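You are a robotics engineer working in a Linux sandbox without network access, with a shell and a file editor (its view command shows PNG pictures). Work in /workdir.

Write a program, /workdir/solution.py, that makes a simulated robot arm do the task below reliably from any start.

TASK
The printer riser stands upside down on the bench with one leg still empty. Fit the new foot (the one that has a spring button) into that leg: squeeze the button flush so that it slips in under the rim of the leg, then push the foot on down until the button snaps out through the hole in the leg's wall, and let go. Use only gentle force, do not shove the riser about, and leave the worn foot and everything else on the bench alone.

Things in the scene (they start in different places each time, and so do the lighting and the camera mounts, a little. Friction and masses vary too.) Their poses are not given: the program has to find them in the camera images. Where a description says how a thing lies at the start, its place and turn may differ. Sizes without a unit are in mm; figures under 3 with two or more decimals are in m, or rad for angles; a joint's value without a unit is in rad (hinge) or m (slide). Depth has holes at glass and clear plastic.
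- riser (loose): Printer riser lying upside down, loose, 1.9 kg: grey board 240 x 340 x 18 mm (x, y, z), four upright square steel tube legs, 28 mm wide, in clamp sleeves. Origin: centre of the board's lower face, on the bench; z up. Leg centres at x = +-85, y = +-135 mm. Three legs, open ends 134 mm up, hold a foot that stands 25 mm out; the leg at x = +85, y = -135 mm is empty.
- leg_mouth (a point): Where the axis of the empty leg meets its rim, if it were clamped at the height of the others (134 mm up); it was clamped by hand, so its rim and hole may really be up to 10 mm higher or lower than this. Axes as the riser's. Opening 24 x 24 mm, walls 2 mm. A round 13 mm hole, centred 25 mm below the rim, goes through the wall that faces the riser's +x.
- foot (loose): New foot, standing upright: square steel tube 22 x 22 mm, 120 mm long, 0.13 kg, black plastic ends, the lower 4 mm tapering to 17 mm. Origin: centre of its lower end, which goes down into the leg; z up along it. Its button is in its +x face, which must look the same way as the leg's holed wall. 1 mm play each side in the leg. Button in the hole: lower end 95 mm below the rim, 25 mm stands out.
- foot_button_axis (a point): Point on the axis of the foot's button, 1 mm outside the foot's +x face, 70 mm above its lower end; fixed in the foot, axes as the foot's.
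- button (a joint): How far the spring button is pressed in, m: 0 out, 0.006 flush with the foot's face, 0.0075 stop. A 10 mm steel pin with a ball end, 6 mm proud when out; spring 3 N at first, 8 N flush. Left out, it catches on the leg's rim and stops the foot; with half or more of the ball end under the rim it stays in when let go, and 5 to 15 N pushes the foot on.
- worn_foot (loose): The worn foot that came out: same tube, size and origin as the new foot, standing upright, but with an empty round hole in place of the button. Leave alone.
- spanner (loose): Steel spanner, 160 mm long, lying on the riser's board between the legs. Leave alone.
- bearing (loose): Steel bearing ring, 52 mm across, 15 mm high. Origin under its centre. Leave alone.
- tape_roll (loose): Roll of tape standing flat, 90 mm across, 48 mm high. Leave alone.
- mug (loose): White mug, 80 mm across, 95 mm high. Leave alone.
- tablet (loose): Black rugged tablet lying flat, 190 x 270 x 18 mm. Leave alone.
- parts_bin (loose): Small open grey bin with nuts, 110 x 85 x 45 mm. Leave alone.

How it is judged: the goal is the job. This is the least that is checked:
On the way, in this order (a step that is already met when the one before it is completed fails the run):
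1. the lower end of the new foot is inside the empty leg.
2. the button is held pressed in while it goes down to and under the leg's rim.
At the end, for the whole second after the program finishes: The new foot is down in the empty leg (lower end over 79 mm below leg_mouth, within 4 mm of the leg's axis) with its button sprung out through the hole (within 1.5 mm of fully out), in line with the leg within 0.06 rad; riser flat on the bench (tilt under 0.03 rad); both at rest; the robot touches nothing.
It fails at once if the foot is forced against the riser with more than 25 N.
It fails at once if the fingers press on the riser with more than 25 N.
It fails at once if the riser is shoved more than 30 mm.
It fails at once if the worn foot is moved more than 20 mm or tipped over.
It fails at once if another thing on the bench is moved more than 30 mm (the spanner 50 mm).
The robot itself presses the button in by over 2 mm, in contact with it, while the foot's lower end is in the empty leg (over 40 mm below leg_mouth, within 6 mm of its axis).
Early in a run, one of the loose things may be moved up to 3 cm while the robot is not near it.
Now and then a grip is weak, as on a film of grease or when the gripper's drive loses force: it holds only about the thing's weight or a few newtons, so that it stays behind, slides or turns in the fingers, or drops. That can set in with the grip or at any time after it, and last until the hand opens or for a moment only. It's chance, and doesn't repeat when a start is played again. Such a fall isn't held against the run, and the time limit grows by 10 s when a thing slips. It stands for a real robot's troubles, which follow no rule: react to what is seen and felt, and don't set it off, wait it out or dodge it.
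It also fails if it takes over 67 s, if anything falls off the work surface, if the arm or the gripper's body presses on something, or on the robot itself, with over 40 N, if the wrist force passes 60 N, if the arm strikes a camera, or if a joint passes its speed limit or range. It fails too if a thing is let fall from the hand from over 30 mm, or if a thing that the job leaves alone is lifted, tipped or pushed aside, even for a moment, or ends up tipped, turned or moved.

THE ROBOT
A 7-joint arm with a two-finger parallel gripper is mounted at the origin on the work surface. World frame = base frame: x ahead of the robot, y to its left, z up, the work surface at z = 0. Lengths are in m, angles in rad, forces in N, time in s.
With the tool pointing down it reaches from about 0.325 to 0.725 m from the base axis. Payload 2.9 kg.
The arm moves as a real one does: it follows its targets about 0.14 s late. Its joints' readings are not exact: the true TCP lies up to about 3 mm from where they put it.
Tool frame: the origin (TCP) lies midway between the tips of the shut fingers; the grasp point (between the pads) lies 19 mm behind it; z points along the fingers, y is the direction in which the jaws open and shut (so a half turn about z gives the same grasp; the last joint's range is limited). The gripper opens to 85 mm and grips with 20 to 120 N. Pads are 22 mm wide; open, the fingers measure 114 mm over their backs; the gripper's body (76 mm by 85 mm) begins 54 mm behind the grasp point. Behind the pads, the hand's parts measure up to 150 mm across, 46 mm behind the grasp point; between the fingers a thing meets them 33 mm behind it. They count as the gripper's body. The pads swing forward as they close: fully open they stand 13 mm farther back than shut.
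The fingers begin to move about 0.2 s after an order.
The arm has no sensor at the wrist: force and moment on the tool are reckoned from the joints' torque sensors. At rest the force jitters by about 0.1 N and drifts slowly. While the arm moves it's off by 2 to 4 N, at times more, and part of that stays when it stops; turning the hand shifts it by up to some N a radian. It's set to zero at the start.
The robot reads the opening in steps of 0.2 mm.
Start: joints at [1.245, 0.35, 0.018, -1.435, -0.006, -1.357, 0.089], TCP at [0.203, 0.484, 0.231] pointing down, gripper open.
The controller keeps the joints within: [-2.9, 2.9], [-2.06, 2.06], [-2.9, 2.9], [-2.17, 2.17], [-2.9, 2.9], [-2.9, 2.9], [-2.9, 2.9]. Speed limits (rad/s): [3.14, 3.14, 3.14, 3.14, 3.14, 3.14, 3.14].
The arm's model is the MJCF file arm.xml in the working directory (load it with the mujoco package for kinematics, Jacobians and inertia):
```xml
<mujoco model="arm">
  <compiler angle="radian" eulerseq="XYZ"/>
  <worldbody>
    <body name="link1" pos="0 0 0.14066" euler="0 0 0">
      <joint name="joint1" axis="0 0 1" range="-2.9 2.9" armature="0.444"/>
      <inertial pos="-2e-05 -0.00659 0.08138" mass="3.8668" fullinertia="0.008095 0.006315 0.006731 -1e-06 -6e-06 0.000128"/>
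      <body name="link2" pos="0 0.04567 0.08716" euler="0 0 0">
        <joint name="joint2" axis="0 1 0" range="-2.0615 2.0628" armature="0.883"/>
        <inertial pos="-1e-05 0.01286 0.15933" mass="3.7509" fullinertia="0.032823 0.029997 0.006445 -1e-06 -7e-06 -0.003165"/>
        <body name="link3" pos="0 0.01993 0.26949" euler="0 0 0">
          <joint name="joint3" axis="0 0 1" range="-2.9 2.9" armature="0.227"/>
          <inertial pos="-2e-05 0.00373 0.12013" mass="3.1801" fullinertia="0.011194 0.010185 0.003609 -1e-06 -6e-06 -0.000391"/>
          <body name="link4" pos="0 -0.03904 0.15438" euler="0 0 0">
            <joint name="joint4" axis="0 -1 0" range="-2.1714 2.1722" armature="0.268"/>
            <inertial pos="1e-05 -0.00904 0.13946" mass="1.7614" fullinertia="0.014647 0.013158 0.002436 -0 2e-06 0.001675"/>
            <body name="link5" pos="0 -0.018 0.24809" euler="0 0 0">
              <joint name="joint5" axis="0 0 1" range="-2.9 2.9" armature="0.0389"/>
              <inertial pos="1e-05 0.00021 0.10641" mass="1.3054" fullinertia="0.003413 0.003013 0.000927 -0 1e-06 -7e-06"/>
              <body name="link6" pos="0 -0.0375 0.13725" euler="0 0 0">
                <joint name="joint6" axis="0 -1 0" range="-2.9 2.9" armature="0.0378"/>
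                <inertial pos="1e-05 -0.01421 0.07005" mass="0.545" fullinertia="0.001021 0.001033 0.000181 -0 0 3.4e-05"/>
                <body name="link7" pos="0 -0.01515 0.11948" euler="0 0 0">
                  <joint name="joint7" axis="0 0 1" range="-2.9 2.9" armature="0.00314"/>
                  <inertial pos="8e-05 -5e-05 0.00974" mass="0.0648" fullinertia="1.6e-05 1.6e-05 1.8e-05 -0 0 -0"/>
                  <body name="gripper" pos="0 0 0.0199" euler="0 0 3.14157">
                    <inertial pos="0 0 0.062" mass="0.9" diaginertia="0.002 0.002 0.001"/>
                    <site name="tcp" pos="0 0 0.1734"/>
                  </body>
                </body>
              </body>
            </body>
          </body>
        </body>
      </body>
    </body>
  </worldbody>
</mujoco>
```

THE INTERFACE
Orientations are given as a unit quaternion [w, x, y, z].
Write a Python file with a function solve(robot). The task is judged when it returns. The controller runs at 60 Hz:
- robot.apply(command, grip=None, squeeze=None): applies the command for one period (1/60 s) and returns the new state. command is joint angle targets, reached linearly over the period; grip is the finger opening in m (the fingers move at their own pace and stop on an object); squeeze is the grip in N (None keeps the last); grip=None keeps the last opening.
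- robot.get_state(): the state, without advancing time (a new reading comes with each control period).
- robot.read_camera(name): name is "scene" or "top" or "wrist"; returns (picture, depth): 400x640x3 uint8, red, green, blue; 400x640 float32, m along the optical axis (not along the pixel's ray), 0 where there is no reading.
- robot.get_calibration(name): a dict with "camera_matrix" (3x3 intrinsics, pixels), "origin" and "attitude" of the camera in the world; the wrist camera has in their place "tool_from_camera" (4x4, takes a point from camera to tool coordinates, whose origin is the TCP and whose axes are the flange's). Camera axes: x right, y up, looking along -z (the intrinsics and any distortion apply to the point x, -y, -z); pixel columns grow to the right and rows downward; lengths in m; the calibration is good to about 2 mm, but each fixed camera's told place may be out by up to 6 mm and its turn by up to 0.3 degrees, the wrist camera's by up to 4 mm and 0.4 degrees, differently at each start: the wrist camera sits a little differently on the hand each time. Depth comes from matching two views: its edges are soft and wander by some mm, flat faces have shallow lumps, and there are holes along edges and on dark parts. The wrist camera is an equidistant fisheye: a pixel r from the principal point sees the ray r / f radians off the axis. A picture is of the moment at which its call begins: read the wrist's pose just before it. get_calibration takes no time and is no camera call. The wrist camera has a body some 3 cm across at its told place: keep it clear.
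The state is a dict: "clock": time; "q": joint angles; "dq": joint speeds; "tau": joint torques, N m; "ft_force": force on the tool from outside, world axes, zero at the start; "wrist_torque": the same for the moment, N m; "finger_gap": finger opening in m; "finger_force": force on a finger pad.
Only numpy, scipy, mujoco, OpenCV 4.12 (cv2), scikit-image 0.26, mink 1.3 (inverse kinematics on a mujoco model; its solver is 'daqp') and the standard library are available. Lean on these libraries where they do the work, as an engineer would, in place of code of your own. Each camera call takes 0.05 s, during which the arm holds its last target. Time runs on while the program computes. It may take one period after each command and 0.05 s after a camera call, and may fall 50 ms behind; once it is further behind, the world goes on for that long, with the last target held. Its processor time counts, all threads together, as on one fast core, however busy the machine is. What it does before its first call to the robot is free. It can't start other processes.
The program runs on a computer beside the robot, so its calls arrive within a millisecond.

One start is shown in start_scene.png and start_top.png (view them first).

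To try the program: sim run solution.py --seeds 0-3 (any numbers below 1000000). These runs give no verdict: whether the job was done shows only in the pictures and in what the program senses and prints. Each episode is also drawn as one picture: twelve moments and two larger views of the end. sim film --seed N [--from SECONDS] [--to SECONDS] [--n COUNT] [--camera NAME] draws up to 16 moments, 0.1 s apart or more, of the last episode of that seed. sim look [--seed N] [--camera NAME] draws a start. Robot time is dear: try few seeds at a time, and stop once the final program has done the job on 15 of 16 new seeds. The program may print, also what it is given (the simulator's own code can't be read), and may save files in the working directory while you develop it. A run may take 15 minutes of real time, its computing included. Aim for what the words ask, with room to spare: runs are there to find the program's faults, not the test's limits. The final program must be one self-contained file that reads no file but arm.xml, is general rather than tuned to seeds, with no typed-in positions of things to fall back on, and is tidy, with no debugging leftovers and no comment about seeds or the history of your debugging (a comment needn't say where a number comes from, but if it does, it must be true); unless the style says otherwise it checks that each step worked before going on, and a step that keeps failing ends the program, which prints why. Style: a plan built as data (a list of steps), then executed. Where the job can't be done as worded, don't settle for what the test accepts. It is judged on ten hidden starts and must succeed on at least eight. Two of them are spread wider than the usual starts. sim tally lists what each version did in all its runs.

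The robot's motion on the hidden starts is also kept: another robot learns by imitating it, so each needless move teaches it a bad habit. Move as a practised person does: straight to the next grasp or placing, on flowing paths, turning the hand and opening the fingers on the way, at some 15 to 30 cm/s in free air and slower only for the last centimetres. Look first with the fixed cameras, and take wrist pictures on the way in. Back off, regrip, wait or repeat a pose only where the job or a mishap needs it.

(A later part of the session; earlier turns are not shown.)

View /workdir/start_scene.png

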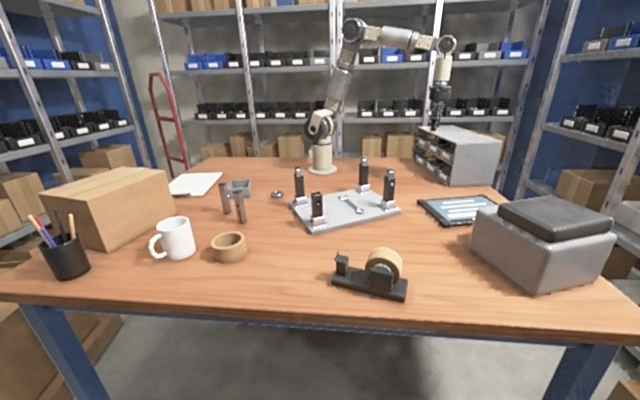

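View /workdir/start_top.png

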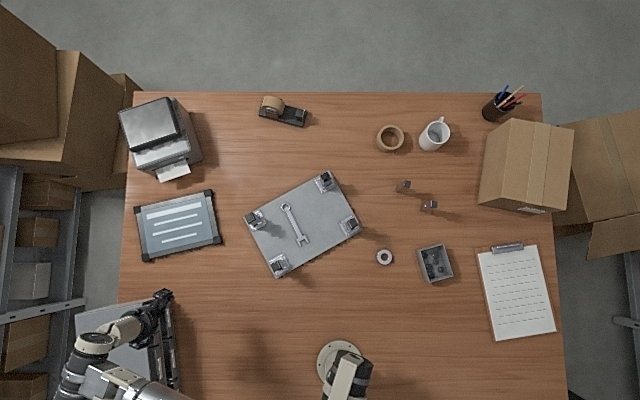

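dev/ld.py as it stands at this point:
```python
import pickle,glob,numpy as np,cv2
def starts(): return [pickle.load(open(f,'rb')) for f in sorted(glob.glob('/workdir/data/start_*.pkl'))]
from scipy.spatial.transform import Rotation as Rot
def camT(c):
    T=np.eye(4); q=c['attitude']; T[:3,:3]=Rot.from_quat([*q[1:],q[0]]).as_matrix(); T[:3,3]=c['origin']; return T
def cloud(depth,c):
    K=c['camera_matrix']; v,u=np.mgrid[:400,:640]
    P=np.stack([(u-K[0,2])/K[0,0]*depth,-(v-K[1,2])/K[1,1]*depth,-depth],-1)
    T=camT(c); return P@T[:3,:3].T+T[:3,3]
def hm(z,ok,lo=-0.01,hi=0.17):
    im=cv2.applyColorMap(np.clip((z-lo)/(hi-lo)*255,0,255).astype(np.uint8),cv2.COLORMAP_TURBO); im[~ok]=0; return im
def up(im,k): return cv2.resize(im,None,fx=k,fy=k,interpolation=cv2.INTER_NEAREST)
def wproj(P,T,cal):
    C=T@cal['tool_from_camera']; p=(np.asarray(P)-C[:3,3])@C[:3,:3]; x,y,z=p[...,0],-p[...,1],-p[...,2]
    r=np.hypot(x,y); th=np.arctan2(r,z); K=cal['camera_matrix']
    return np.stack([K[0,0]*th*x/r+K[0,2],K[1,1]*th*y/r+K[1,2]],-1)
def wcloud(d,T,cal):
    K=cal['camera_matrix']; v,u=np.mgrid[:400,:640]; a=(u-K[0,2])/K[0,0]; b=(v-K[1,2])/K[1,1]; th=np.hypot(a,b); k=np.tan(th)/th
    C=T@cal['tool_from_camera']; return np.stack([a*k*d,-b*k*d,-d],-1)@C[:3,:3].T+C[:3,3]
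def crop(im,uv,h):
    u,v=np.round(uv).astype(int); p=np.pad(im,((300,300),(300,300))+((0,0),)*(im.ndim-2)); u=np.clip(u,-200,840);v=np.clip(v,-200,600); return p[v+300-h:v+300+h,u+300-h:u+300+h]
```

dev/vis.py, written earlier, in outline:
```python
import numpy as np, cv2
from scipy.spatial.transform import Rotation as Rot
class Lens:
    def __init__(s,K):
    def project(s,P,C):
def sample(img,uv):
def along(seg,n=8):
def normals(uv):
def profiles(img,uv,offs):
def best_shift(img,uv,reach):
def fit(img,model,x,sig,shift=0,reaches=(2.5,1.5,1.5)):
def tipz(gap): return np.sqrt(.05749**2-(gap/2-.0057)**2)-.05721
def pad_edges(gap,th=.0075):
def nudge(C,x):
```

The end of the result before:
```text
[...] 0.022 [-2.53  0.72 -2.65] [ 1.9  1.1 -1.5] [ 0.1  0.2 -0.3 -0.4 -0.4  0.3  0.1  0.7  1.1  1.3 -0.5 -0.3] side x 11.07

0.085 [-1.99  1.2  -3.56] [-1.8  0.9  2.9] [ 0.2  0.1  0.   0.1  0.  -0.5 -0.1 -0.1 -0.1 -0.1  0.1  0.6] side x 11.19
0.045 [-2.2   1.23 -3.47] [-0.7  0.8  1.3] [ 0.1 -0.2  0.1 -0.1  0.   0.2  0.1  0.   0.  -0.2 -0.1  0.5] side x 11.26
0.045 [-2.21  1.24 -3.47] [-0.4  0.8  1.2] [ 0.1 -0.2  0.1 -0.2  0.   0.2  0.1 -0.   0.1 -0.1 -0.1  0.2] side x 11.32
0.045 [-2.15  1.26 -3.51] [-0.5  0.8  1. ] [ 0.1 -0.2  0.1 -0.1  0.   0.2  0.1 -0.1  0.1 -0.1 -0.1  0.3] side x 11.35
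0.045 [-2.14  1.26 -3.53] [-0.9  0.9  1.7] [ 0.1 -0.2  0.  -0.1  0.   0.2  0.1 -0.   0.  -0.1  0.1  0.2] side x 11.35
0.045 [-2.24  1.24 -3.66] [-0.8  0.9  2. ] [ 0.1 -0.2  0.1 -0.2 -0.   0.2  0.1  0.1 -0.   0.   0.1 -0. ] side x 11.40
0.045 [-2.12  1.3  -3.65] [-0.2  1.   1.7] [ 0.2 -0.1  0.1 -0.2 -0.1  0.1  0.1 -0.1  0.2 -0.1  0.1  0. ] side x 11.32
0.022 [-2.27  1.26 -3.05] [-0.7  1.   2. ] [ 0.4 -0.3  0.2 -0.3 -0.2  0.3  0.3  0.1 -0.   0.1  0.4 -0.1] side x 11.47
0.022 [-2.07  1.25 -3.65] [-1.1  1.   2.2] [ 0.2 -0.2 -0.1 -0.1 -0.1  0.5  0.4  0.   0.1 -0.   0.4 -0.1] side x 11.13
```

```bash
cd /workdir/dev; cat > ex2_.py <<'E'
def solve(robot):
    A=Arm(robot); A.pic('start')
    A.go([.3,.3,.2,.8],1.2); A.pic('open')
    A.go([.33,.2,.012,.6],1.6,every=30,grip=0.022); A.wait(.4); A.pic('hover')
    f0=np.mean([l['ft_force'] for l in A.log[-6:]],0); x=A.x.copy(); n0=len(A.log)
    for i in range(200):
        x=x-[0,0,.006/60,0]; A.step(x)
        if A.st['ft_force'][2]-f0[2]>6: break
    A.wait(.4); A.pic('touch')
    A.save(f'ex2_{time.time():.3f}',n0=n0)
E
cat base.py ex2_.py > ex2.py; cd ..; sim run dev/ex2.py --seeds 4-11 | grep -v drawn; cd dev; python -c "
from ld import *
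D=pickle.load(open(sorted(glob.glob('../data/ex2_*'))[0],'rb'))
for l in D['log'][D['n0']-20::3]: print(round(l['clock'],3),(l['x'][:3]*1e3).round(1),(l['T'][:3,3]*1e3).round(2),l['ft_force'].round(1),l['finger_gap'])
print([round(l['finger_gap']*1e3,1) for l in D['log'][70:130]])
"
```

```text
seed 4: ran (7.47 s)
  peaks (forces smoothed over 0.04 s; joint_speed as a share of its limit): {'wrist_N': 15.42, 'joint_speed': 0.2}
seed 5: ran (7.47 s)
  peaks (forces smoothed over 0.04 s; joint_speed as a share of its limit): {'wrist_N': 15.42, 'joint_speed': 0.2}
seed 6: ran (7.22 s)
  peaks (forces smoothed over 0.04 s; joint_speed as a share of its limit): {'wrist_N': 7.46, 'joint_speed': 0.2}
seed 7: ran (7.43 s)
  peaks (forces smoothed over 0.04 s; joint_speed as a share of its limit): {'wrist_N': 12.51, 'joint_speed': 0.2}
seed 8: ran (7.47 s)
  peaks (forces smoothed over 0.04 s; joint_speed as a share of its limit): {'wrist_N': 17.99, 'joint_speed': 0.24}
seed 9: stopped at 3.68 s: the force at the wrist passed 60 N (3.68 s)
  peaks (forces smoothed over 0.04 s; joint_speed as a share of its limit): {'wrist_N': 60.16, 'joint_speed': 0.2}
seed 10: ran (7.47 s)
  peaks (forces smoothed over 0.04 s; joint_speed as a share of its limit): {'wrist_N': 15.42, 'joint_speed': 0.2}
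seed 11: ran (7.43 s)
  peaks (forces smoothed over 0.04 s; joint_speed as a share of its limit): {'wrist_N': 12.73, 'joint_speed': 0.2}
8 run
3.133 [330. 200.  12.] [330.35 200.03  12.77] [ 2.  -0.3  0.2] 0.021977999999999998
3.183 [330. 200.  12.] [330.35 199.93  12.51] [ 2.  -1.2  0.1] 0.021977999999999998
3.233 [330. 200.  12.] [330.35 199.86  12.35] [ 2.6 -1.3 -0. ] 0.021977999999999998
3.283 [330. 200.  12.] [330.34 199.79  12.25] [ 1.8 -1.3 -0.1] 0.021977999999999998
3.333 [330. 200.  12.] [330.33 199.74  12.18] [ 1.6 -1.2  0.1] 0.021977999999999998
3.383 [330. 200.  12.] [330.31 199.69  12.13] [ 1.8 -1.1 -0.1] 0.021977999999999998
3.433 [330. 200.  12.] [330.3  199.65  12.09] [ 1.8 -1.2 -0.4] 0.021977999999999998
3.533 [330.  200.   11.8] [330.29 199.6   12.04] [ 1.8 -1.2 -0.8] 0.021977999999999998
3.583 [330.  200.   11.5] [330.29 199.6   12.  ] [ 2.  -1.5 -0.6] 0.021977999999999998
3.633 [330.  200.   11.2] [330.23 199.68  11.85] [ 1.6 -1.3 -0.7] 0.021977999999999998
3.683 [330.  200.   10.9] [330.17 199.76  11.63] [ 2.2 -1.3 -0.3] 0.021977999999999998
3.733 [330.  200.   10.6] [330.11 199.83  11.36] [ 2.  -1.3 -1. ] 0.021977999999999998
3.783 [330.  200.   10.3] [330.07 199.89  11.08] [ 1.5 -2.2 -0.4] 0.021977999999999998
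3.833 [330. 200.  10.] [330.02 199.94  10.78] [ 2.  -2.4 -0.3] 0.021977999999999998
3.883 [330.  200.    9.7] [329.99 199.98  10.48] [ 1.4 -1.7  0.9] 0.021977999999999998
3.933 [330.  200.    9.4] [329.97 200.01  10.18] [ 1.8 -1.9  0.2] 0.021977999999999998
3.983 [330.  200.    9.1] [329.96 200.03   9.88] [ 1.7 -1.7  1. ] 0.021977999999999998
4.033 [330.  200.    8.8] [329.95 200.04   9.58] [ 2.1 -1.8  1.1] 0.021977999999999998
4.083 [330.  200.    8.5] [329.94 200.06   9.28] [ 2.4 -1.4  0.8] 0.021977999999999998
4.133 [330.  200.    8.2] [329.94 200.06   8.98] [ 2.3 -1.7  0.7] 0.021977999999999998
4.183 [330.  200.    7.9] [329.93 200.06   8.68] [ 2.2 -1.5  0.5] 0.021977999999999998
4.233 [330.  200.    7.6] [329.94 200.06   8.39] [ 2.1 -1.7  0.3] 0.021977999999999998
4.283 [330.  200.    7.3] [329.94 200.07   8.08] [ 2.  -1.7  0.3] 0.021977999999999998
4.333 [330. 200.   7.] [329.94 200.07   7.79] [ 2.3 -1.2  0.8] 0.021977999999999998
4.383 [330.  200.    6.7] [329.94 200.06   7.49] [ 2.3 -1.2  1.3] 0.021977999999999998
4.433 [330.  200.    6.4] [329.94 200.06   7.19] [ 3.4 -1.3  1.7] 0.021977999999999998
4.483 [330.  200.    6.1] [329.94 200.07   6.89] [ 2.9 -0.   1.7] 0.021977999999999998
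4.533 [330.  200.    5.8] [329.94 200.07   6.59] [ 2.9 -0.8  1.7] 0.021977999999999998
4.583 [330.  200.    5.5] [329.94 200.07   6.29] [ 3.4 -1.4  1.8] 0.021977999999999998
4.633 [330.  200.    5.2] [329.94 200.07   5.99] [ 3.4 -1.6  1.7] 0.021977999999999998
4.683 [330.  200.    4.9] [329.94 200.07   5.69] [ 3.7 -1.3  1.3] 0.021977999999999998
4.733 [330.  200.    4.6] [329.94 200.06   5.39] [ 3.7 -1.3  1. ] 0.021977999999999998
4.783 [330.  200.    4.3] [329.94 200.06   5.09] [ 4.1 -1.4  0.7] 0.021977999999999998
4.833 [330. 200.   4.] [329.94 200.07   4.79] [ 3.5 -1.3  0.6] 0.021977999999999998
4.883 [330.  200.    3.7] [329.94 200.06   4.48] [ 2.7 -1.1  0.3] 0.021977999999999998
4.933 [330.  200.    3.4] [329.94 200.07   4.19] [ 2.3 -1.   0.6] 0.021977999999999998
4.983 [330.  200.    3.1] [329.94 200.06   3.89] [ 2.4 -0.8  0.8] 0.021977999999999998
5.033 [330.  200.    2.8] [329.95 200.07   3.59] [2.9 0.3 1.1] 0.021977999999999998
5.083 [330.  200.    2.5] [329.94 200.07   3.29] [2.8 0.4 1.3] 0.021977999999999998
5.133 [330.  200.    2.2] [329.94 200.07   2.99] [3.  0.2 1. ] 0.021977999999999998
5.183 [330.  200.    1.9] [329.95 200.07   2.69] [ 2.9 -0.1  1.3] 0.021977999999999998
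5.233 [330.  200.    1.6] [329.94 200.07   2.39] [ 2.7 -0.3  1.9] 0.021977999999999998
5.283 [330.  200.    1.3] [329.94 200.06   2.09] [ 3.2 -0.4  1.4] 0.021977999999999998
5.333 [330. 200.   1.] [329.94 200.07   1.79] [ 3.6 -0.6  0.7] 0.021977999999999998
5.383 [330.  200.    0.7] [329.95 200.07   1.49] [ 3.8 -0.3  0.3] 0.021977999999999998
5.433 [330.  200.    0.4] [329.94 200.06   1.19] [ 3.7 -0.7 -0.2] 0.021977999999999998
5.483 [3.3e+02 2.0e+02 1.0e-01] [329.94 200.06   0.89] [ 3.7 -1.9 -0.7] 0.021977999999999998
5.533 [ 3.3e+02  2.0e+02 -2.0e-01] [329.94 200.07   0.58] [ 3.9 -1.9 -0.3] 0.021977999999999998
5.583 [330.  200.   -0.5] [3.2994e+02 2.0007e+02 2.9000e-01] [ 4.  -2.1 -0.7] 0.021977999999999998
5.633 [330.  200.   -0.8] [ 3.2994e+02  2.0007e+02 -1.0000e-02] [ 3.5 -2.6 -0.6] 0.021977999999999998
5.683 [330.  200.   -1.1] [ 3.2994e+02  2.0006e+02 -1.5000e-01] [ 3.  -2.2  5.2] 0.021977999999999998
5.733 [330.  200.   -1.3] [ 3.2995e+02  2.0007e+02 -1.8000e-01] [ 2.5 -2.9  9.7] 0.021977999999999998
5.783 [330.  200.   -1.3] [ 3.2994e+02  2.0007e+02 -2.0000e-01] [ 1.3 -3.4 12.9] 0.021977999999999998
5.833 [330.  200.   -1.3] [ 3.2994e+02  2.0008e+02 -2.1000e-01] [ 1.  -4.1 13.9] 0.021977999999999998
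5.883 [330.  200.   -1.3] [ 3.2995e+02  2.0008e+02 -2.1000e-01] [ 0.8 -3.9 14.7] 0.021977999999999998
5.933 [330.  200.   -1.3] [ 3.2995e+02  2.0008e+02 -2.1000e-01] [ 0.8 -3.9 14.8] 0.021977999999999998
5.983 [330.  200.   -1.3] [ 3.2995e+02  2.0008e+02 -2.1000e-01] [ 0.8 -3.9 14.9] 0.021977999999999998
6.033 [330.  200.   -1.3] [ 3.2995e+02  2.0008e+02 -2.1000e-01] [ 0.8 -3.9 14.9] 0.021977999999999998
6.083 [330.  200.   -1.3] [ 3.2995e+02  2.0008e+02 -2.1000e-01] [ 0.8 -3.9 14.9] 0.021977999999999998
[85.3, 85.3, 85.3, 85.3, 85.3, 85.3, 85.3, 85.3, 85.3, 85.3, 85.3, 85.3, 85.3, 85.3, 84.0, 82.0, 79.8, 77.6, 75.4, 73.3, 70.9, 68.7, 66.3, 64.0, 61.6, 59.0, 56.6, 54.1, 51.7, 49.1, 46.5, 44.0, 33.5, 30.9, 28.3, 25.5, 23.2, 22.4, 22.2, 22.0, 22.0, 22.0, 22.0, 22.0, 22.0, 22.0, 22.0, 22.0, 22.0, 22.0, 22.0, 22.0, 22.0, 22.0, 22.0, 22.0, 22.0, 22.0, 22.0, 22.0]
```

```bash
cd /workdir/dev; cat > t5.py <<'E'
from ld import *
from vis import *
np.set_printoptions(suppress=True,linewidth=200)
def edges(gap,xf=-.0104,th=.0066,dy=.00015,dz=0,xn=.011):
    z=tipz(gap); E=[]
    for s in (-1,1):
        y=s*(gap/2+dy); o=y+s*th; t=z+dz
        E+=[[(xn,y+s*.001,z),(xn,o,z)],[(.01,y,t),(0,y,t)],[(0,y,t),(-.01,y,t)],[(xf,y,z-.001),(xf,y,z-.010)],[(xf,y,z-.010),(xf,y,z-.018)],[(xn,o,z),(xn,o,z-.009)]]
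    return np.array(E)
def side(d,gap,Cc):
    W=(L.rays*d[...,None])@Cc[:3,:3].T+Cc[:3,3]; z=tipz(gap)
    m=(d>0)&(abs(abs(W[...,1])-gap/2-.004)<.002)&(W[...,2]<z-.006)&(W[...,2]>z-.028)&(abs(W[...,0]-.011)<.003)
    return np.median(W[m][:,0])*1e3
for fn in sorted(glob.glob('../data/ex2_*')):
    D=pickle.load(open(fn,'rb')); L=Lens(D['cal']['camera_matrix']); C=D['cal']['tool_from_camera']; t=D['pics'][-1]
    print('fk z',round(t['T'][2,3]*1e3,2),t['st']['ft_force'].round())
    for p in D['pics'][:-1]:
        gap=p['st']['finger_gap']; o=''
        for dz in (0,.0027):
            P=along(edges(gap,dz=dz)); img=p['rgb'].astype(np.float32); m=lambda x:L.project(P,nudge(C,x))
            x,e,st=fit(img,m,np.zeros(6),[.003]*3+[.004]*3,best_shift(img,m(np.zeros(6)),10)[0]); Cc=nudge(C,x)
            W=(L.rays*t['d'][...,None])@Cc[:3,:3].T+Cc[:3,3]; Q=W[(t['d']>0)&(abs(W[...,2])<.006)&(np.hypot(W[...,0],W[...,1])<.1)&(W[...,0]>.02)]
            A=np.c_[Q[:,:2],np.ones(len(Q))]; k=np.ones(len(Q),bool)
            for tt in (.004,.002,.002):
                c=np.linalg.lstsq(A[k],Q[k,2],rcond=None)[0]; k=abs(A@c-Q[:,2])<tt
            o+=f' | bench at tool z {c[2]*1e3:.2f} tilt {(c[:2]*1e3).round(1)} side {side(p["d"],gap,Cc):.2f} e {abs(e).mean():.2f}'
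        print(round(gap,3),o)
E
python t5.py
```

```text
fk z -0.21 [ 1. -4. 15.]
0.085  | bench at tool z 1.59 tilt [3.1 1.2] side 11.00 e 0.43 | bench at tool z 4.14 tilt [2.9 1.3] side 10.92 e 0.15
0.085  | bench at tool z 1.72 tilt [2.9 1.3] side 10.96 e 0.43 | bench at tool z 4.31 tilt [2.6 1.7] side 10.91 e 0.17
0.044  | bench at tool z 2.87 tilt [3.  2.8] side 11.42 e 0.32 | bench at tool z 3.83 tilt [3.2 2.2] side 11.10 e 0.29
0.022  | bench at tool z 3.53 tilt [3.  2.9] side 11.28 e 0.23 | bench at tool z 4.51 tilt [2.5 1.9] side 10.91 e 0.20
0.022  | bench at tool z 3.27 tilt [3.  2.1] side 11.32 e 0.38 | bench at tool z 3.88 tilt [3.  0.8] side 11.09 e 0.19
0.022  | bench at tool z 3.19 tilt [3.  2.3] side 11.30 e 0.32 | bench at tool z 3.80 tilt [3.  0.6] side 11.09 e 0.13
fk z 0.17 [-3. -0.  7.]
0.085  | bench at tool z 0.71 tilt [2.6 1.3] side 11.49 e 0.37 | bench at tool z 2.32 tilt [2.3 0.5] side 11.88 e 0.13
0.085  | bench at tool z 0.67 tilt [2.6 1.2] side 11.63 e 0.44 | bench at tool z -3.91 tilt [ 3.1 -0.7] side 11.93 e 0.39
0.044  | bench at tool z 1.53 tilt [2.4 2.3] side 12.19 e 0.35 | bench at tool z 2.80 tilt [2.8 0.7] side 11.84 e 0.09
0.022  | bench at tool z 1.79 tilt [2.4 1.8] side 11.85 e 0.32 | bench at tool z 2.62 tilt [2.4 1.1] side 11.66 e 0.28
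0.022  | bench at tool z 1.89 tilt [2.5 1.8] side 11.76 e 0.31 | bench at tool z 2.72 tilt [2.5 1.1] side 11.61 e 0.28
0.022  | bench at tool z 2.16 tilt [2.5 1.8] side 11.64 e 0.32 | bench at tool z 2.87 tilt [2.4 1. ] side 11.52 e 0.30
fk z -0.2 [-2. -2. 13.]
0.085  | bench at tool z 0.92 tilt [ 6.6 -1. ] side 11.43 e 0.36 | bench at tool z 3.30 tilt [ 6.6 -1.6] side 11.29 e 0.10
0.085  | bench at tool z 0.90 tilt [ 6.6 -1.2] side 11.39 e 0.36 | bench at tool z 3.28 tilt [ 6.5 -1.8] side 11.31 e 0.09
0.044  | bench at tool z 1.49 tilt [ 6.5 -0.7] side 11.90 e 0.33 | bench at tool z 2.96 tilt [ 6.5 -2. ] side 11.58 e 0.09
0.022  | bench at tool z 1.22 tilt [ 6.6 -1.8] side 12.02 e 0.30 | bench at tool z 2.48 tilt [ 6.7 -3.8] side 11.68 e 0.20
0.022  | bench at tool z -0.58 tilt [ 6.7 -2. ] side 12.77 e 0.31 | bench at tool z 1.62 tilt [ 6.7 -3.6] side 11.98 e 0.30
0.022  | bench at tool z -1.12 tilt [ 6.7 -2.2] side 13.12 e 0.30 | bench at tool z 1.61 tilt [ 6.7 -3.4] side 12.15 e 0.20
fk z -0.21 [-3.  2. 15.]
0.085  | bench at tool z 0.72 tilt [4.6 1.7] side 11.35 e 0.40 | bench at tool z 3.17 tilt [4.4 0.6] side 11.30 e 0.14
0.085  | bench at tool z 0.74 tilt [4.6 1.8] side 11.60 e 0.38 | bench at tool z 3.18 tilt [4.5 0.9] side 11.53 e 0.10
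0.044  | bench at tool z 1.37 tilt [4.6 2.4] side 11.88 e 0.31 | bench at tool z 3.14 tilt [4.6 0.9] side 11.53 e 0.18
0.022  | bench at tool z 1.81 tilt [4.7 1.9] side 11.67 e 0.22 | bench at tool z 3.08 tilt [4.6 0.8] side 11.46 e 0.17
0.022  | bench at tool z 1.81 tilt [4.7 1.9] side 11.75 e 0.22 | bench at tool z 2.92 tilt [4.6 0.8] side 11.56 e 0.15
0.022  | bench at tool z 1.47 tilt [4.7 1.9] side 12.02 e 0.26 | bench at tool z 2.99 tilt [4.6 0.7] side 11.59 e 0.21
fk z -0.21 [-4. -0. 16.]
0.085  | bench at tool z 0.85 tilt [2.2 2.7] side 11.28 e 0.38 | bench at tool z 3.22 tilt [2.2 1.8] side 11.20 e 0.15
0.085  | bench at tool z 0.84 tilt [2.2 2.8] side 11.36 e 0.38 | bench at tool z 3.24 tilt [2.3 1.9] side 11.26 e 0.16
0.044  | bench at tool z 1.94 tilt [1.9 2.9] side 11.64 e 0.31 | bench at tool z 3.26 tilt [2.  1.2] side 11.37 e 0.11
0.022  | bench at tool z 1.99 tilt [1.9 3.4] side 11.55 e 0.19 | bench at tool z 2.73 tilt [1.9 2.5] side 11.39 e 0.21
0.022  | bench at tool z 2.60 tilt [1.8 3.7] side 11.47 e 0.31 | bench at tool z 3.34 tilt [1.8 3.3] side 11.25 e 0.28
0.022  | bench at tool z 2.11 tilt [2.  3.3] side 11.16 e 0.25 | bench at tool z 3.39 tilt [1.9 2.9] side 10.96 e 0.26
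fk z -0.19 [-3. -2. 14.]
0.085  | bench at tool z 1.09 tilt [ 2.4 -4.2] side 11.26 e 0.38 | bench at tool z 3.58 tilt [ 2.1 -4. ] side 11.19 e 0.10
0.085  | bench at tool z 0.86 tilt [ 2.6 -4.2] side 11.10 e 0.37 | bench at tool z 3.42 tilt [ 2.3 -3.9] side 11.08 e 0.12
0.044  | bench at tool z 174.38 tilt [-3310.3 -2027.5] side 8.91 e 0.49 | bench at tool z -5.03 tilt [-7.1 -4.6] side 8.28 e 0.43
0.022  | bench at tool z 2.68 tilt [ 2.4 -3.2] side 11.63 e 0.21 | bench at tool z 3.38 tilt [ 2.3 -3.4] side 11.34 e 0.23
0.022  | bench at tool z 2.72 tilt [ 2.4 -3. ] side 11.38 e 0.19 | bench at tool z 3.39 tilt [ 2.3 -3.2] side 11.10 e 0.22
0.022  | bench at tool z 2.63 tilt [ 2.3 -3.1] side 11.46 e 0.16 | bench at tool z 3.63 tilt [ 2.3 -3.4] side 11.07 e 0.18
fk z -0.22 [-8.  5. 16.]
0.085  | bench at tool z 0.21 tilt [ 3.4 -2.3] side 11.51 e 0.37 | bench at tool z 2.76 tilt [ 3.2 -2.3] side 11.49 e 0.11
0.085  | bench at tool z -0.37 tilt [ 3.6 -1.5] side 11.29 e 0.34 | bench at tool z 2.52 tilt [ 3.3 -1.1] side 11.39 e 0.19
0.044  | bench at tool z 3.60 tilt [ 3.  -3.4] side 11.21 e 0.44 | bench at tool z 4.46 tilt [ 2.3 -2.9] side 10.90 e 0.24
0.022  | bench at tool z 1.47 tilt [ 3.2 -2.2] side 11.70 e 0.17 | bench at tool z 2.10 tilt [ 3.3 -2.6] side 11.49 e 0.16
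0.022  | bench at tool z 1.37 tilt [ 3.2 -2.1] side 11.78 e 0.18 | bench at tool z 2.09 tilt [ 3.3 -2.6] side 11.53 e 0.15
0.022  | bench at tool z 2.00 tilt [ 3.2 -2.4] side 11.45 e 0.31 | bench at tool z 2.64 tilt [ 3.3 -2.1] side 11.19 e 0.17
```

```bash
cd /workdir/dev; cat > t6.py <<'E'
from ld import *
from vis import *
from scipy.optimize import least_squares
np.set_printoptions(suppress=True,linewidth=200)
def edges(gap,w,th,dy,z0,dy2,ws):
    z=tipz(gap)+z0; E=[]
    for s in (-1,1):
        y=s*(gap/2+dy); o=y+s*th; y2=y+s*dy2
        E+=[[(w,y+s*.001,z),(w,o,z)],[(.01,y,z),(0,y,z)],[(0,y,z),(-.01,y,z)],[(-w,y2,z-.001),(-w,y2,z-.009)],[(-w,y2,z-.009),(-w,y2,z-.017)],[(w,o,z),(w,o,z-.009)]]
    return np.array(E)
def sidepts(d,gap,Cc):
    Pc=L.rays*d[...,None]; W=Pc@Cc[:3,:3].T+Cc[:3,3]; z=tipz(gap)
    m=(d>0)&(abs(abs(W[...,1])-gap/2-.004)<.002)&(W[...,2]<z-.008)&(W[...,2]>z-.030)&(abs(W[...,0]-.011)<.003)
    return Pc[m]
Ds=[pickle.load(open(fn,'rb')) for fn in sorted(glob.glob('../data/ex2_*'))]
L=Lens(Ds[0]['cal']['camera_matrix']); C=Ds[0]['cal']['tool_from_camera']
shape=np.array([.0104,.0066,0,-.001,0,.011])
def one(p,shape):
    gap=p['st']['finger_gap'];P=along(edges(gap,*shape)); img=p['rgb'].astype(np.float32); m=lambda x:L.project(P,nudge(C,x))
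    x,e,st=fit(img,m,np.zeros(6),[.003]*3+[.004]*3,best_shift(img,m(np.zeros(6)),10)[0]); return x,e,st,m(x),gap
def bench(t,Cc):
    Pc=L.rays*t['d'][...,None]; W=Pc@Cc[:3,:3].T+Cc[:3,3]; m=(t['d']>0)&(abs(W[...,2])<.008)&(np.hypot(W[...,0],W[...,1])<.1)&(W[...,0]>.02)
    Q=W[m];A=np.c_[Q[:,:2],np.ones(len(Q))]; k=np.ones(len(Q),bool)
    for tt in (.004,.002,.002):
        c=np.linalg.lstsq(A[k],Q[k,2],rcond=None)[0]; k=abs(A@c-Q[:,2])<tt
    return np.linalg.inv(Cc)@[0,0,c[2],1]
for it in range(3):
    obs=[];B=[]
    for k,D in enumerate(Ds):
        for j,p in enumerate(D['pics'][:-1]):
            x,e,st,uv,gap=one(p,shape)
            if j==0: B.append(bench(D['pics'][-1],nudge(C,x)))
            if j==2: continue
            obs.append((k,gap,uv+normals(uv)*e[:,None,None],normals(uv),np.minimum(st/40,1),np.median(sidepts(p['d'],gap,nudge(C,x))@np.eye(3),0)*0+sidepts(p['d'],gap,nudge(C,x)).mean(0)))
    def res(v):
        Cs=[nudge(C,v[6+6*k:12+6*k]) for k in range(len(Ds))]
        r=[((L.project(along(edges(g,*v[:6])),Cs[k])-uv)*n).sum(-1).mean(1)*w for k,g,uv,n,w,sp in obs]
        r+=[[((Cs[k]@[*sp,1])[0]-v[5])*2e3] for k,g,uv,n,w,sp in obs]
        r+=[[(Cs[k]@B[k])[2]*3e3] for k in range(len(Ds))]
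        return np.concatenate(r+[v[6:].reshape(-1,6)[:,3:].ravel()/.02])
    s=least_squares(res,np.r_[shape,np.zeros(6*len(Ds))],loss='soft_l1',f_scale=.2,x_scale=1e-3); shape=s.x[:6]
    print(shape*1e3,np.std(s.fun))
print((s.x[6:].reshape(-1,6)*1e3).round(2))
for k,D in enumerate(Ds):
    for p in D['pics'][:-1]:
        x,e,st,uv,gap=one(p,shape); Cc=nudge(C,x); z1=(Cc@B[k])[2]
        sp=sidepts(p['d'],gap,Cc)@Cc[:3,:3].T+Cc[:3,3]; ray=np.array([shape[0],0,tipz(gap)])-Cc[:3,3]
        Cc[:3,3]+=ray*(shape[5]-np.median(sp[:,0]))/ray[0]
        print(k,round(gap,3),'rgb z %.2f fused'%(z1*1e3),((Cc@B[k])[:3]*1e3).round(2),e.round(1))
E
python t6.py
```

```text
[10.15553185  7.03031276  0.09300979 -0.85165179  0.06539882 11.44556563] 0.32886052747412875
[10.14866735  7.05543951  0.08010214 -0.90681507  0.08242688 11.46080574] 0.3490307207630247
[10.15014238  7.05658826  0.07931783 -0.91168168  0.08326852 11.4609434 ] 0.3492967617027354
[[-1.99 -1.56 -2.7  -2.11 -4.95 -4.66]
 [-0.53 -1.55  1.7  -3.28  5.26  0.89]
 [-0.46  1.12 -0.29 -1.5   5.38  3.63]
 [-0.87  0.12 -3.93 -0.28  1.19  2.58]
 [ 2.67  2.91 -2.4   1.1  -2.34  2.75]
 [ 3.6  -0.45 -2.25  5.85 -3.06 -1.47]
 [ 1.03  3.18  0.59 13.17 -2.49  1.79]]
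0 0.085 rgb z 0.65 fused [ 0.28  0.04 -0.01] [-0.   0.2 -0.1  0.1  0.  -1.4 -0.1  0.1 -0.1 -0.1  0.   1.2]
0 0.085 rgb z 1.00 fused [ 0.31 -0.01  0.09] [ 0.4  0.4  0.1 -0.1 -0.1 -0.9 -0.1  0.  -0.1 -0.  -0.1  1.2]
0 0.044 rgb z 0.74 fused [ 0.21 -0.05 -0.04] [-0.1 -0.1  0.1  0.   0.1 -0.1 -0.   1.3  0.6 -0.4 -0.5  0. ]
0 0.022 rgb z 1.81 fused [ 0.17 -0.07  0.13] [-0.1 -0.1 -0.1 -0.3 -0.   0.4  0.   0.5  0.5  0.3 -0.3 -0.7]
0 0.022 rgb z 0.22 fused [0.16 0.07 0.07] [-0.1 -0.  -0.  -0.2  0.   0.2 -0.  -0.6  0.   1.3  0.   0. ]
0 0.022 rgb z -0.15 fused [ 0.19  0.1  -0.04] [-0.1  0.  -0.  -0.2  0.1  0.3 -0.  -0.6 -0.4  1.3  0.1  0.2]
1 0.085 rgb z -0.05 fused [-0.21 -0.02  0.39] [ 0.6  0.3 -0.  -0.1  0.  -1.  -0.1 -0.1 -0.1  0.1  0.   1.2]
1 0.085 rgb z -0.08 fused [-0.37 -0.04  0.75] [ 0.5  0.3 -0.  -0.1  0.  -1.  -0.1 -0.1 -0.1  0.1  0.1  1.4]
1 0.044 rgb z -0.27 fused [-0.41  0.    0.77] [ 0.1 -0.   0.1  0.1  0.1 -0.2  0.  -0.1 -0.1 -0.1 -0.1  0.3]
1 0.022 rgb z -0.69 fused [-0.25  0.02  0.51] [ 0.3  0.2 -0.4 -0.1 -0.1  0.1  0.6  0.9  0.1 -0.2  0.6 -0.2]
1 0.022 rgb z -0.17 fused [-0.3  -0.    0.49] [ 0.5  0.2 -0.4 -0.1 -0.1  0.1  0.6  0.6 -0.  -0.3  0.4 -0.2]
1 0.022 rgb z -0.37 fused [-0.24  0.01  0.43] [ 0.4  0.2 -0.4 -0.1 -0.1  0.1  0.6  0.8  0.  -0.3  0.5 -0.1]
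2 0.085 rgb z 0.05 fused [-0.04 -0.01  0.14] [ 0.4  0.2 -0.  -0.1  0.  -1.1 -0.  -0.2  0.1 -0.  -0.1  0.5]
2 0.085 rgb z 0.04 fused [ 0.03 -0.03  0.13] [ 0.3  0.2 -0.  -0.1  0.1 -1.1 -0.  -0.3  0.1 -0.  -0.1  0.5]
2 0.044 rgb z -0.18 fused [-0.13  0.    0.36] [ 0.4  0.1  0.   0.   0.  -0.4  0.2  0.   0.1 -0.   0.  -0.2]
2 0.022 rgb z -0.65 fused [0.14 0.05 0.29] [ 0.3 -0.1 -0.   0.2  0.2 -0.1  0.4 -0.  -0.2  0.1  0.5 -0.5]
2 0.022 rgb z -1.39 fused [0.15 0.01 0.7 ] [ 0.2 -0.1 -0.1  0.1  0.2  0.7  0.9 -0.  -0.4 -0.2  0.5  0.4]
2 0.022 rgb z -1.81 fused [0.07 0.07 0.53] [ 0.2 -0.  -0.1  0.2  0.3 -0.4  0.5 -0.  -0.2 -0.2  0.5 -0.9]
3 0.085 rgb z -0.18 fused [-0.02 -0.   -0.13] [ 0.5  0.2  0.  -0.1  0.  -0.9 -0.  -0.2 -0.1  0.   0.   1.1]
3 0.085 rgb z -0.15 fused [-0.27 -0.03  0.45] [ 0.5  0.2  0.  -0.1  0.  -0.9 -0.  -0.2 -0.  -0.  -0.   0.9]
3 0.044 rgb z -0.02 fused [-0.3  -0.07  0.37] [ 0.3  0.1 -0.   0.1 -0.1  0.   0.4  0.1 -0.2  0.  -0.1  0.1]
3 0.022 rgb z 0.36 fused [ 0.   -0.04  0.32] [ 0.2  0.1 -0.1 -0.1  0.1  0.   0.8  0.1  0.2 -0.1  0.  -0.7]
3 0.022 rgb z -0.09 fused [-0.13 -0.05  0.44] [ 0.2  0.2 -0.1 -0.1  0.1 -0.   0.7  0.1  0.2 -0.1 -0.  -0.4]
3 0.022 rgb z 0.28 fused [-0.26 -0.09  0.67] [ 0.4  0.2 -0.1 -0.1  0.1  0.   0.7 -0.   0.1 -0.2 -0.   1.3]
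4 0.085 rgb z -0.11 fused [ 0.07  0.01 -0.26] [ 0.7  0.2  0.  -0.1  0.1 -1.   0.  -0.2  0.1 -0.1 -0.1  1. ]
4 0.085 rgb z -0.13 fused [-0.   -0.01 -0.08] [ 0.7  0.2  0.  -0.1  0.1 -1.   0.  -0.1  0.1 -0.1 -0.1  1. ]
4 0.044 rgb z 0.16 fused [-0.16  0.01  0.12] [ 0.4  0.1  0.1 -0.   0.1 -0.2  0.2  0.2 -0.1 -0.  -0.1 -0.1]
4 0.022 rgb z -0.10 fused [ 0.03  0.07 -0.25] [ 0.2  0.2 -0.4 -0.  -0.   0.1  0.4  0.2  0.7 -0.1 -0.1 -0.7]
4 0.022 rgb z 0.72 fused [0.07 0.04 0.01] [ 0.   0.3 -0.3 -0.1 -0.   0.2  1.3  0.1  0.3 -0.1 -0.2 -1.1]
4 0.022 rgb z 0.17 fused [ 0.1   0.08 -0.46] [ 0.3  0.2 -0.4 -0.1 -0.1  0.2  0.9  0.3  0.4 -0.1 -0.1 -0.2]
5 0.085 rgb z 0.34 fused [0.03 0.   0.27] [ 0.4  0.3  0.2 -0.  -0.2 -0.8 -0.2 -0.1 -0.   0.  -0.1  0.8]
5 0.085 rgb z 0.11 fused [ 0.21 -0.02 -0.11] [ 0.4  0.2  0.2 -0.1 -0.2 -1.1 -0.2 -0.2 -0.1  0.1 -0.   0.8]
5 0.044 rgb z 8.23 fused [-0.21 -0.12  1.1 ] [-0.1 -0.   0.  -0.7 -0.8  1.1 -0.1  0.1  0.5 -0.   0.1 -0.9]
5 0.022 rgb z 0.09 fused [-0.24 -0.09  0.31] [-0.1  0.1 -0.5 -0.  -0.1  0.4  0.   0.5  0.6  0.  -0.4 -0.4]
5 0.022 rgb z 0.18 fused [ 0.   -0.07 -0.21] [-0.1  0.1 -0.5 -0.  -0.1  0.4 -0.   0.4  0.5  0.1 -0.4 -0.5]
5 0.022 rgb z 0.65 fused [-0.02 -0.04 -0.08] [-0.1  0.1 -0.3  0.  -0.2  0.5 -0.   0.3  0.4  0.1 -0.3 -0.6]
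6 0.085 rgb z -0.53 fused [-0.19 -0.03 -0.12] [ 0.6  0.4  0.1 -0.2 -0.  -0.9 -0.1  0.  -0.1 -0.  -0.1  0.6]
6 0.085 rgb z -0.76 fused [-0.16 -0.06 -0.44] [ 1.   0.5  0.2 -0.1 -0.1 -1.1 -0.2 -0.  -0.  -0.1 -0.   0.8]
6 0.044 rgb z 1.59 fused [-0.2  -0.03  0.26] [ 0.2  0.6  0.2 -0.4 -0.3 -0.1  0.   0.5  0.  -0.   0.1 -0.4]
6 0.022 rgb z -0.82 fused [-0.09 -0.13 -0.75] [ 0.1 -0.4  0.2 -0.2 -0.1  0.1  0.1  0.3  0.3  0.1 -0.1 -0.5]
6 0.022 rgb z -0.80 fused [-0.14 -0.13 -0.67] [ 0.  -0.3  0.2 -0.2 -0.1  0.1  0.1  0.3  0.3  0.1 -0.2 -0.6]
6 0.022 rgb z -0.20 fused [ 0.01 -0.07 -0.85] [ 0.3  0.1  0.3 -0.1 -0.1 -0.5  0.1  0.2  0.2  0.  -0.1 -0.8]
```

```bash
cd /workdir/dev; python -c "
from ld import *
rows=[]
for fn in sorted(glob.glob('../data/ex1_*')):
    D=pickle.load(open(fn,'rb')); r1=[];r2=[]
    for i in (21,22,23,24,25,26):
        p=D['pics'][i]; uv=wproj([*D['leg'],.134],p['T'],D['cal']); W=wcloud(p['d'],p['T'],D['cal'])
        r1.append(up(crop(p['rgb'][...,::-1],uv,32),5)); r2.append(up(crop(hm(W[...,2],p['d']>0,0.09,.15),uv,32),5))
    rows+=[np.hstack(r1),np.hstack(r2)]
cv2.imwrite('../pics/a.png',np.vstack(rows[:4]));cv2.imwrite('../pics/b.png',np.vstack(rows[4:]))
"
```

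View /workdir/pics/a.png

View /workdir/pics/b.png

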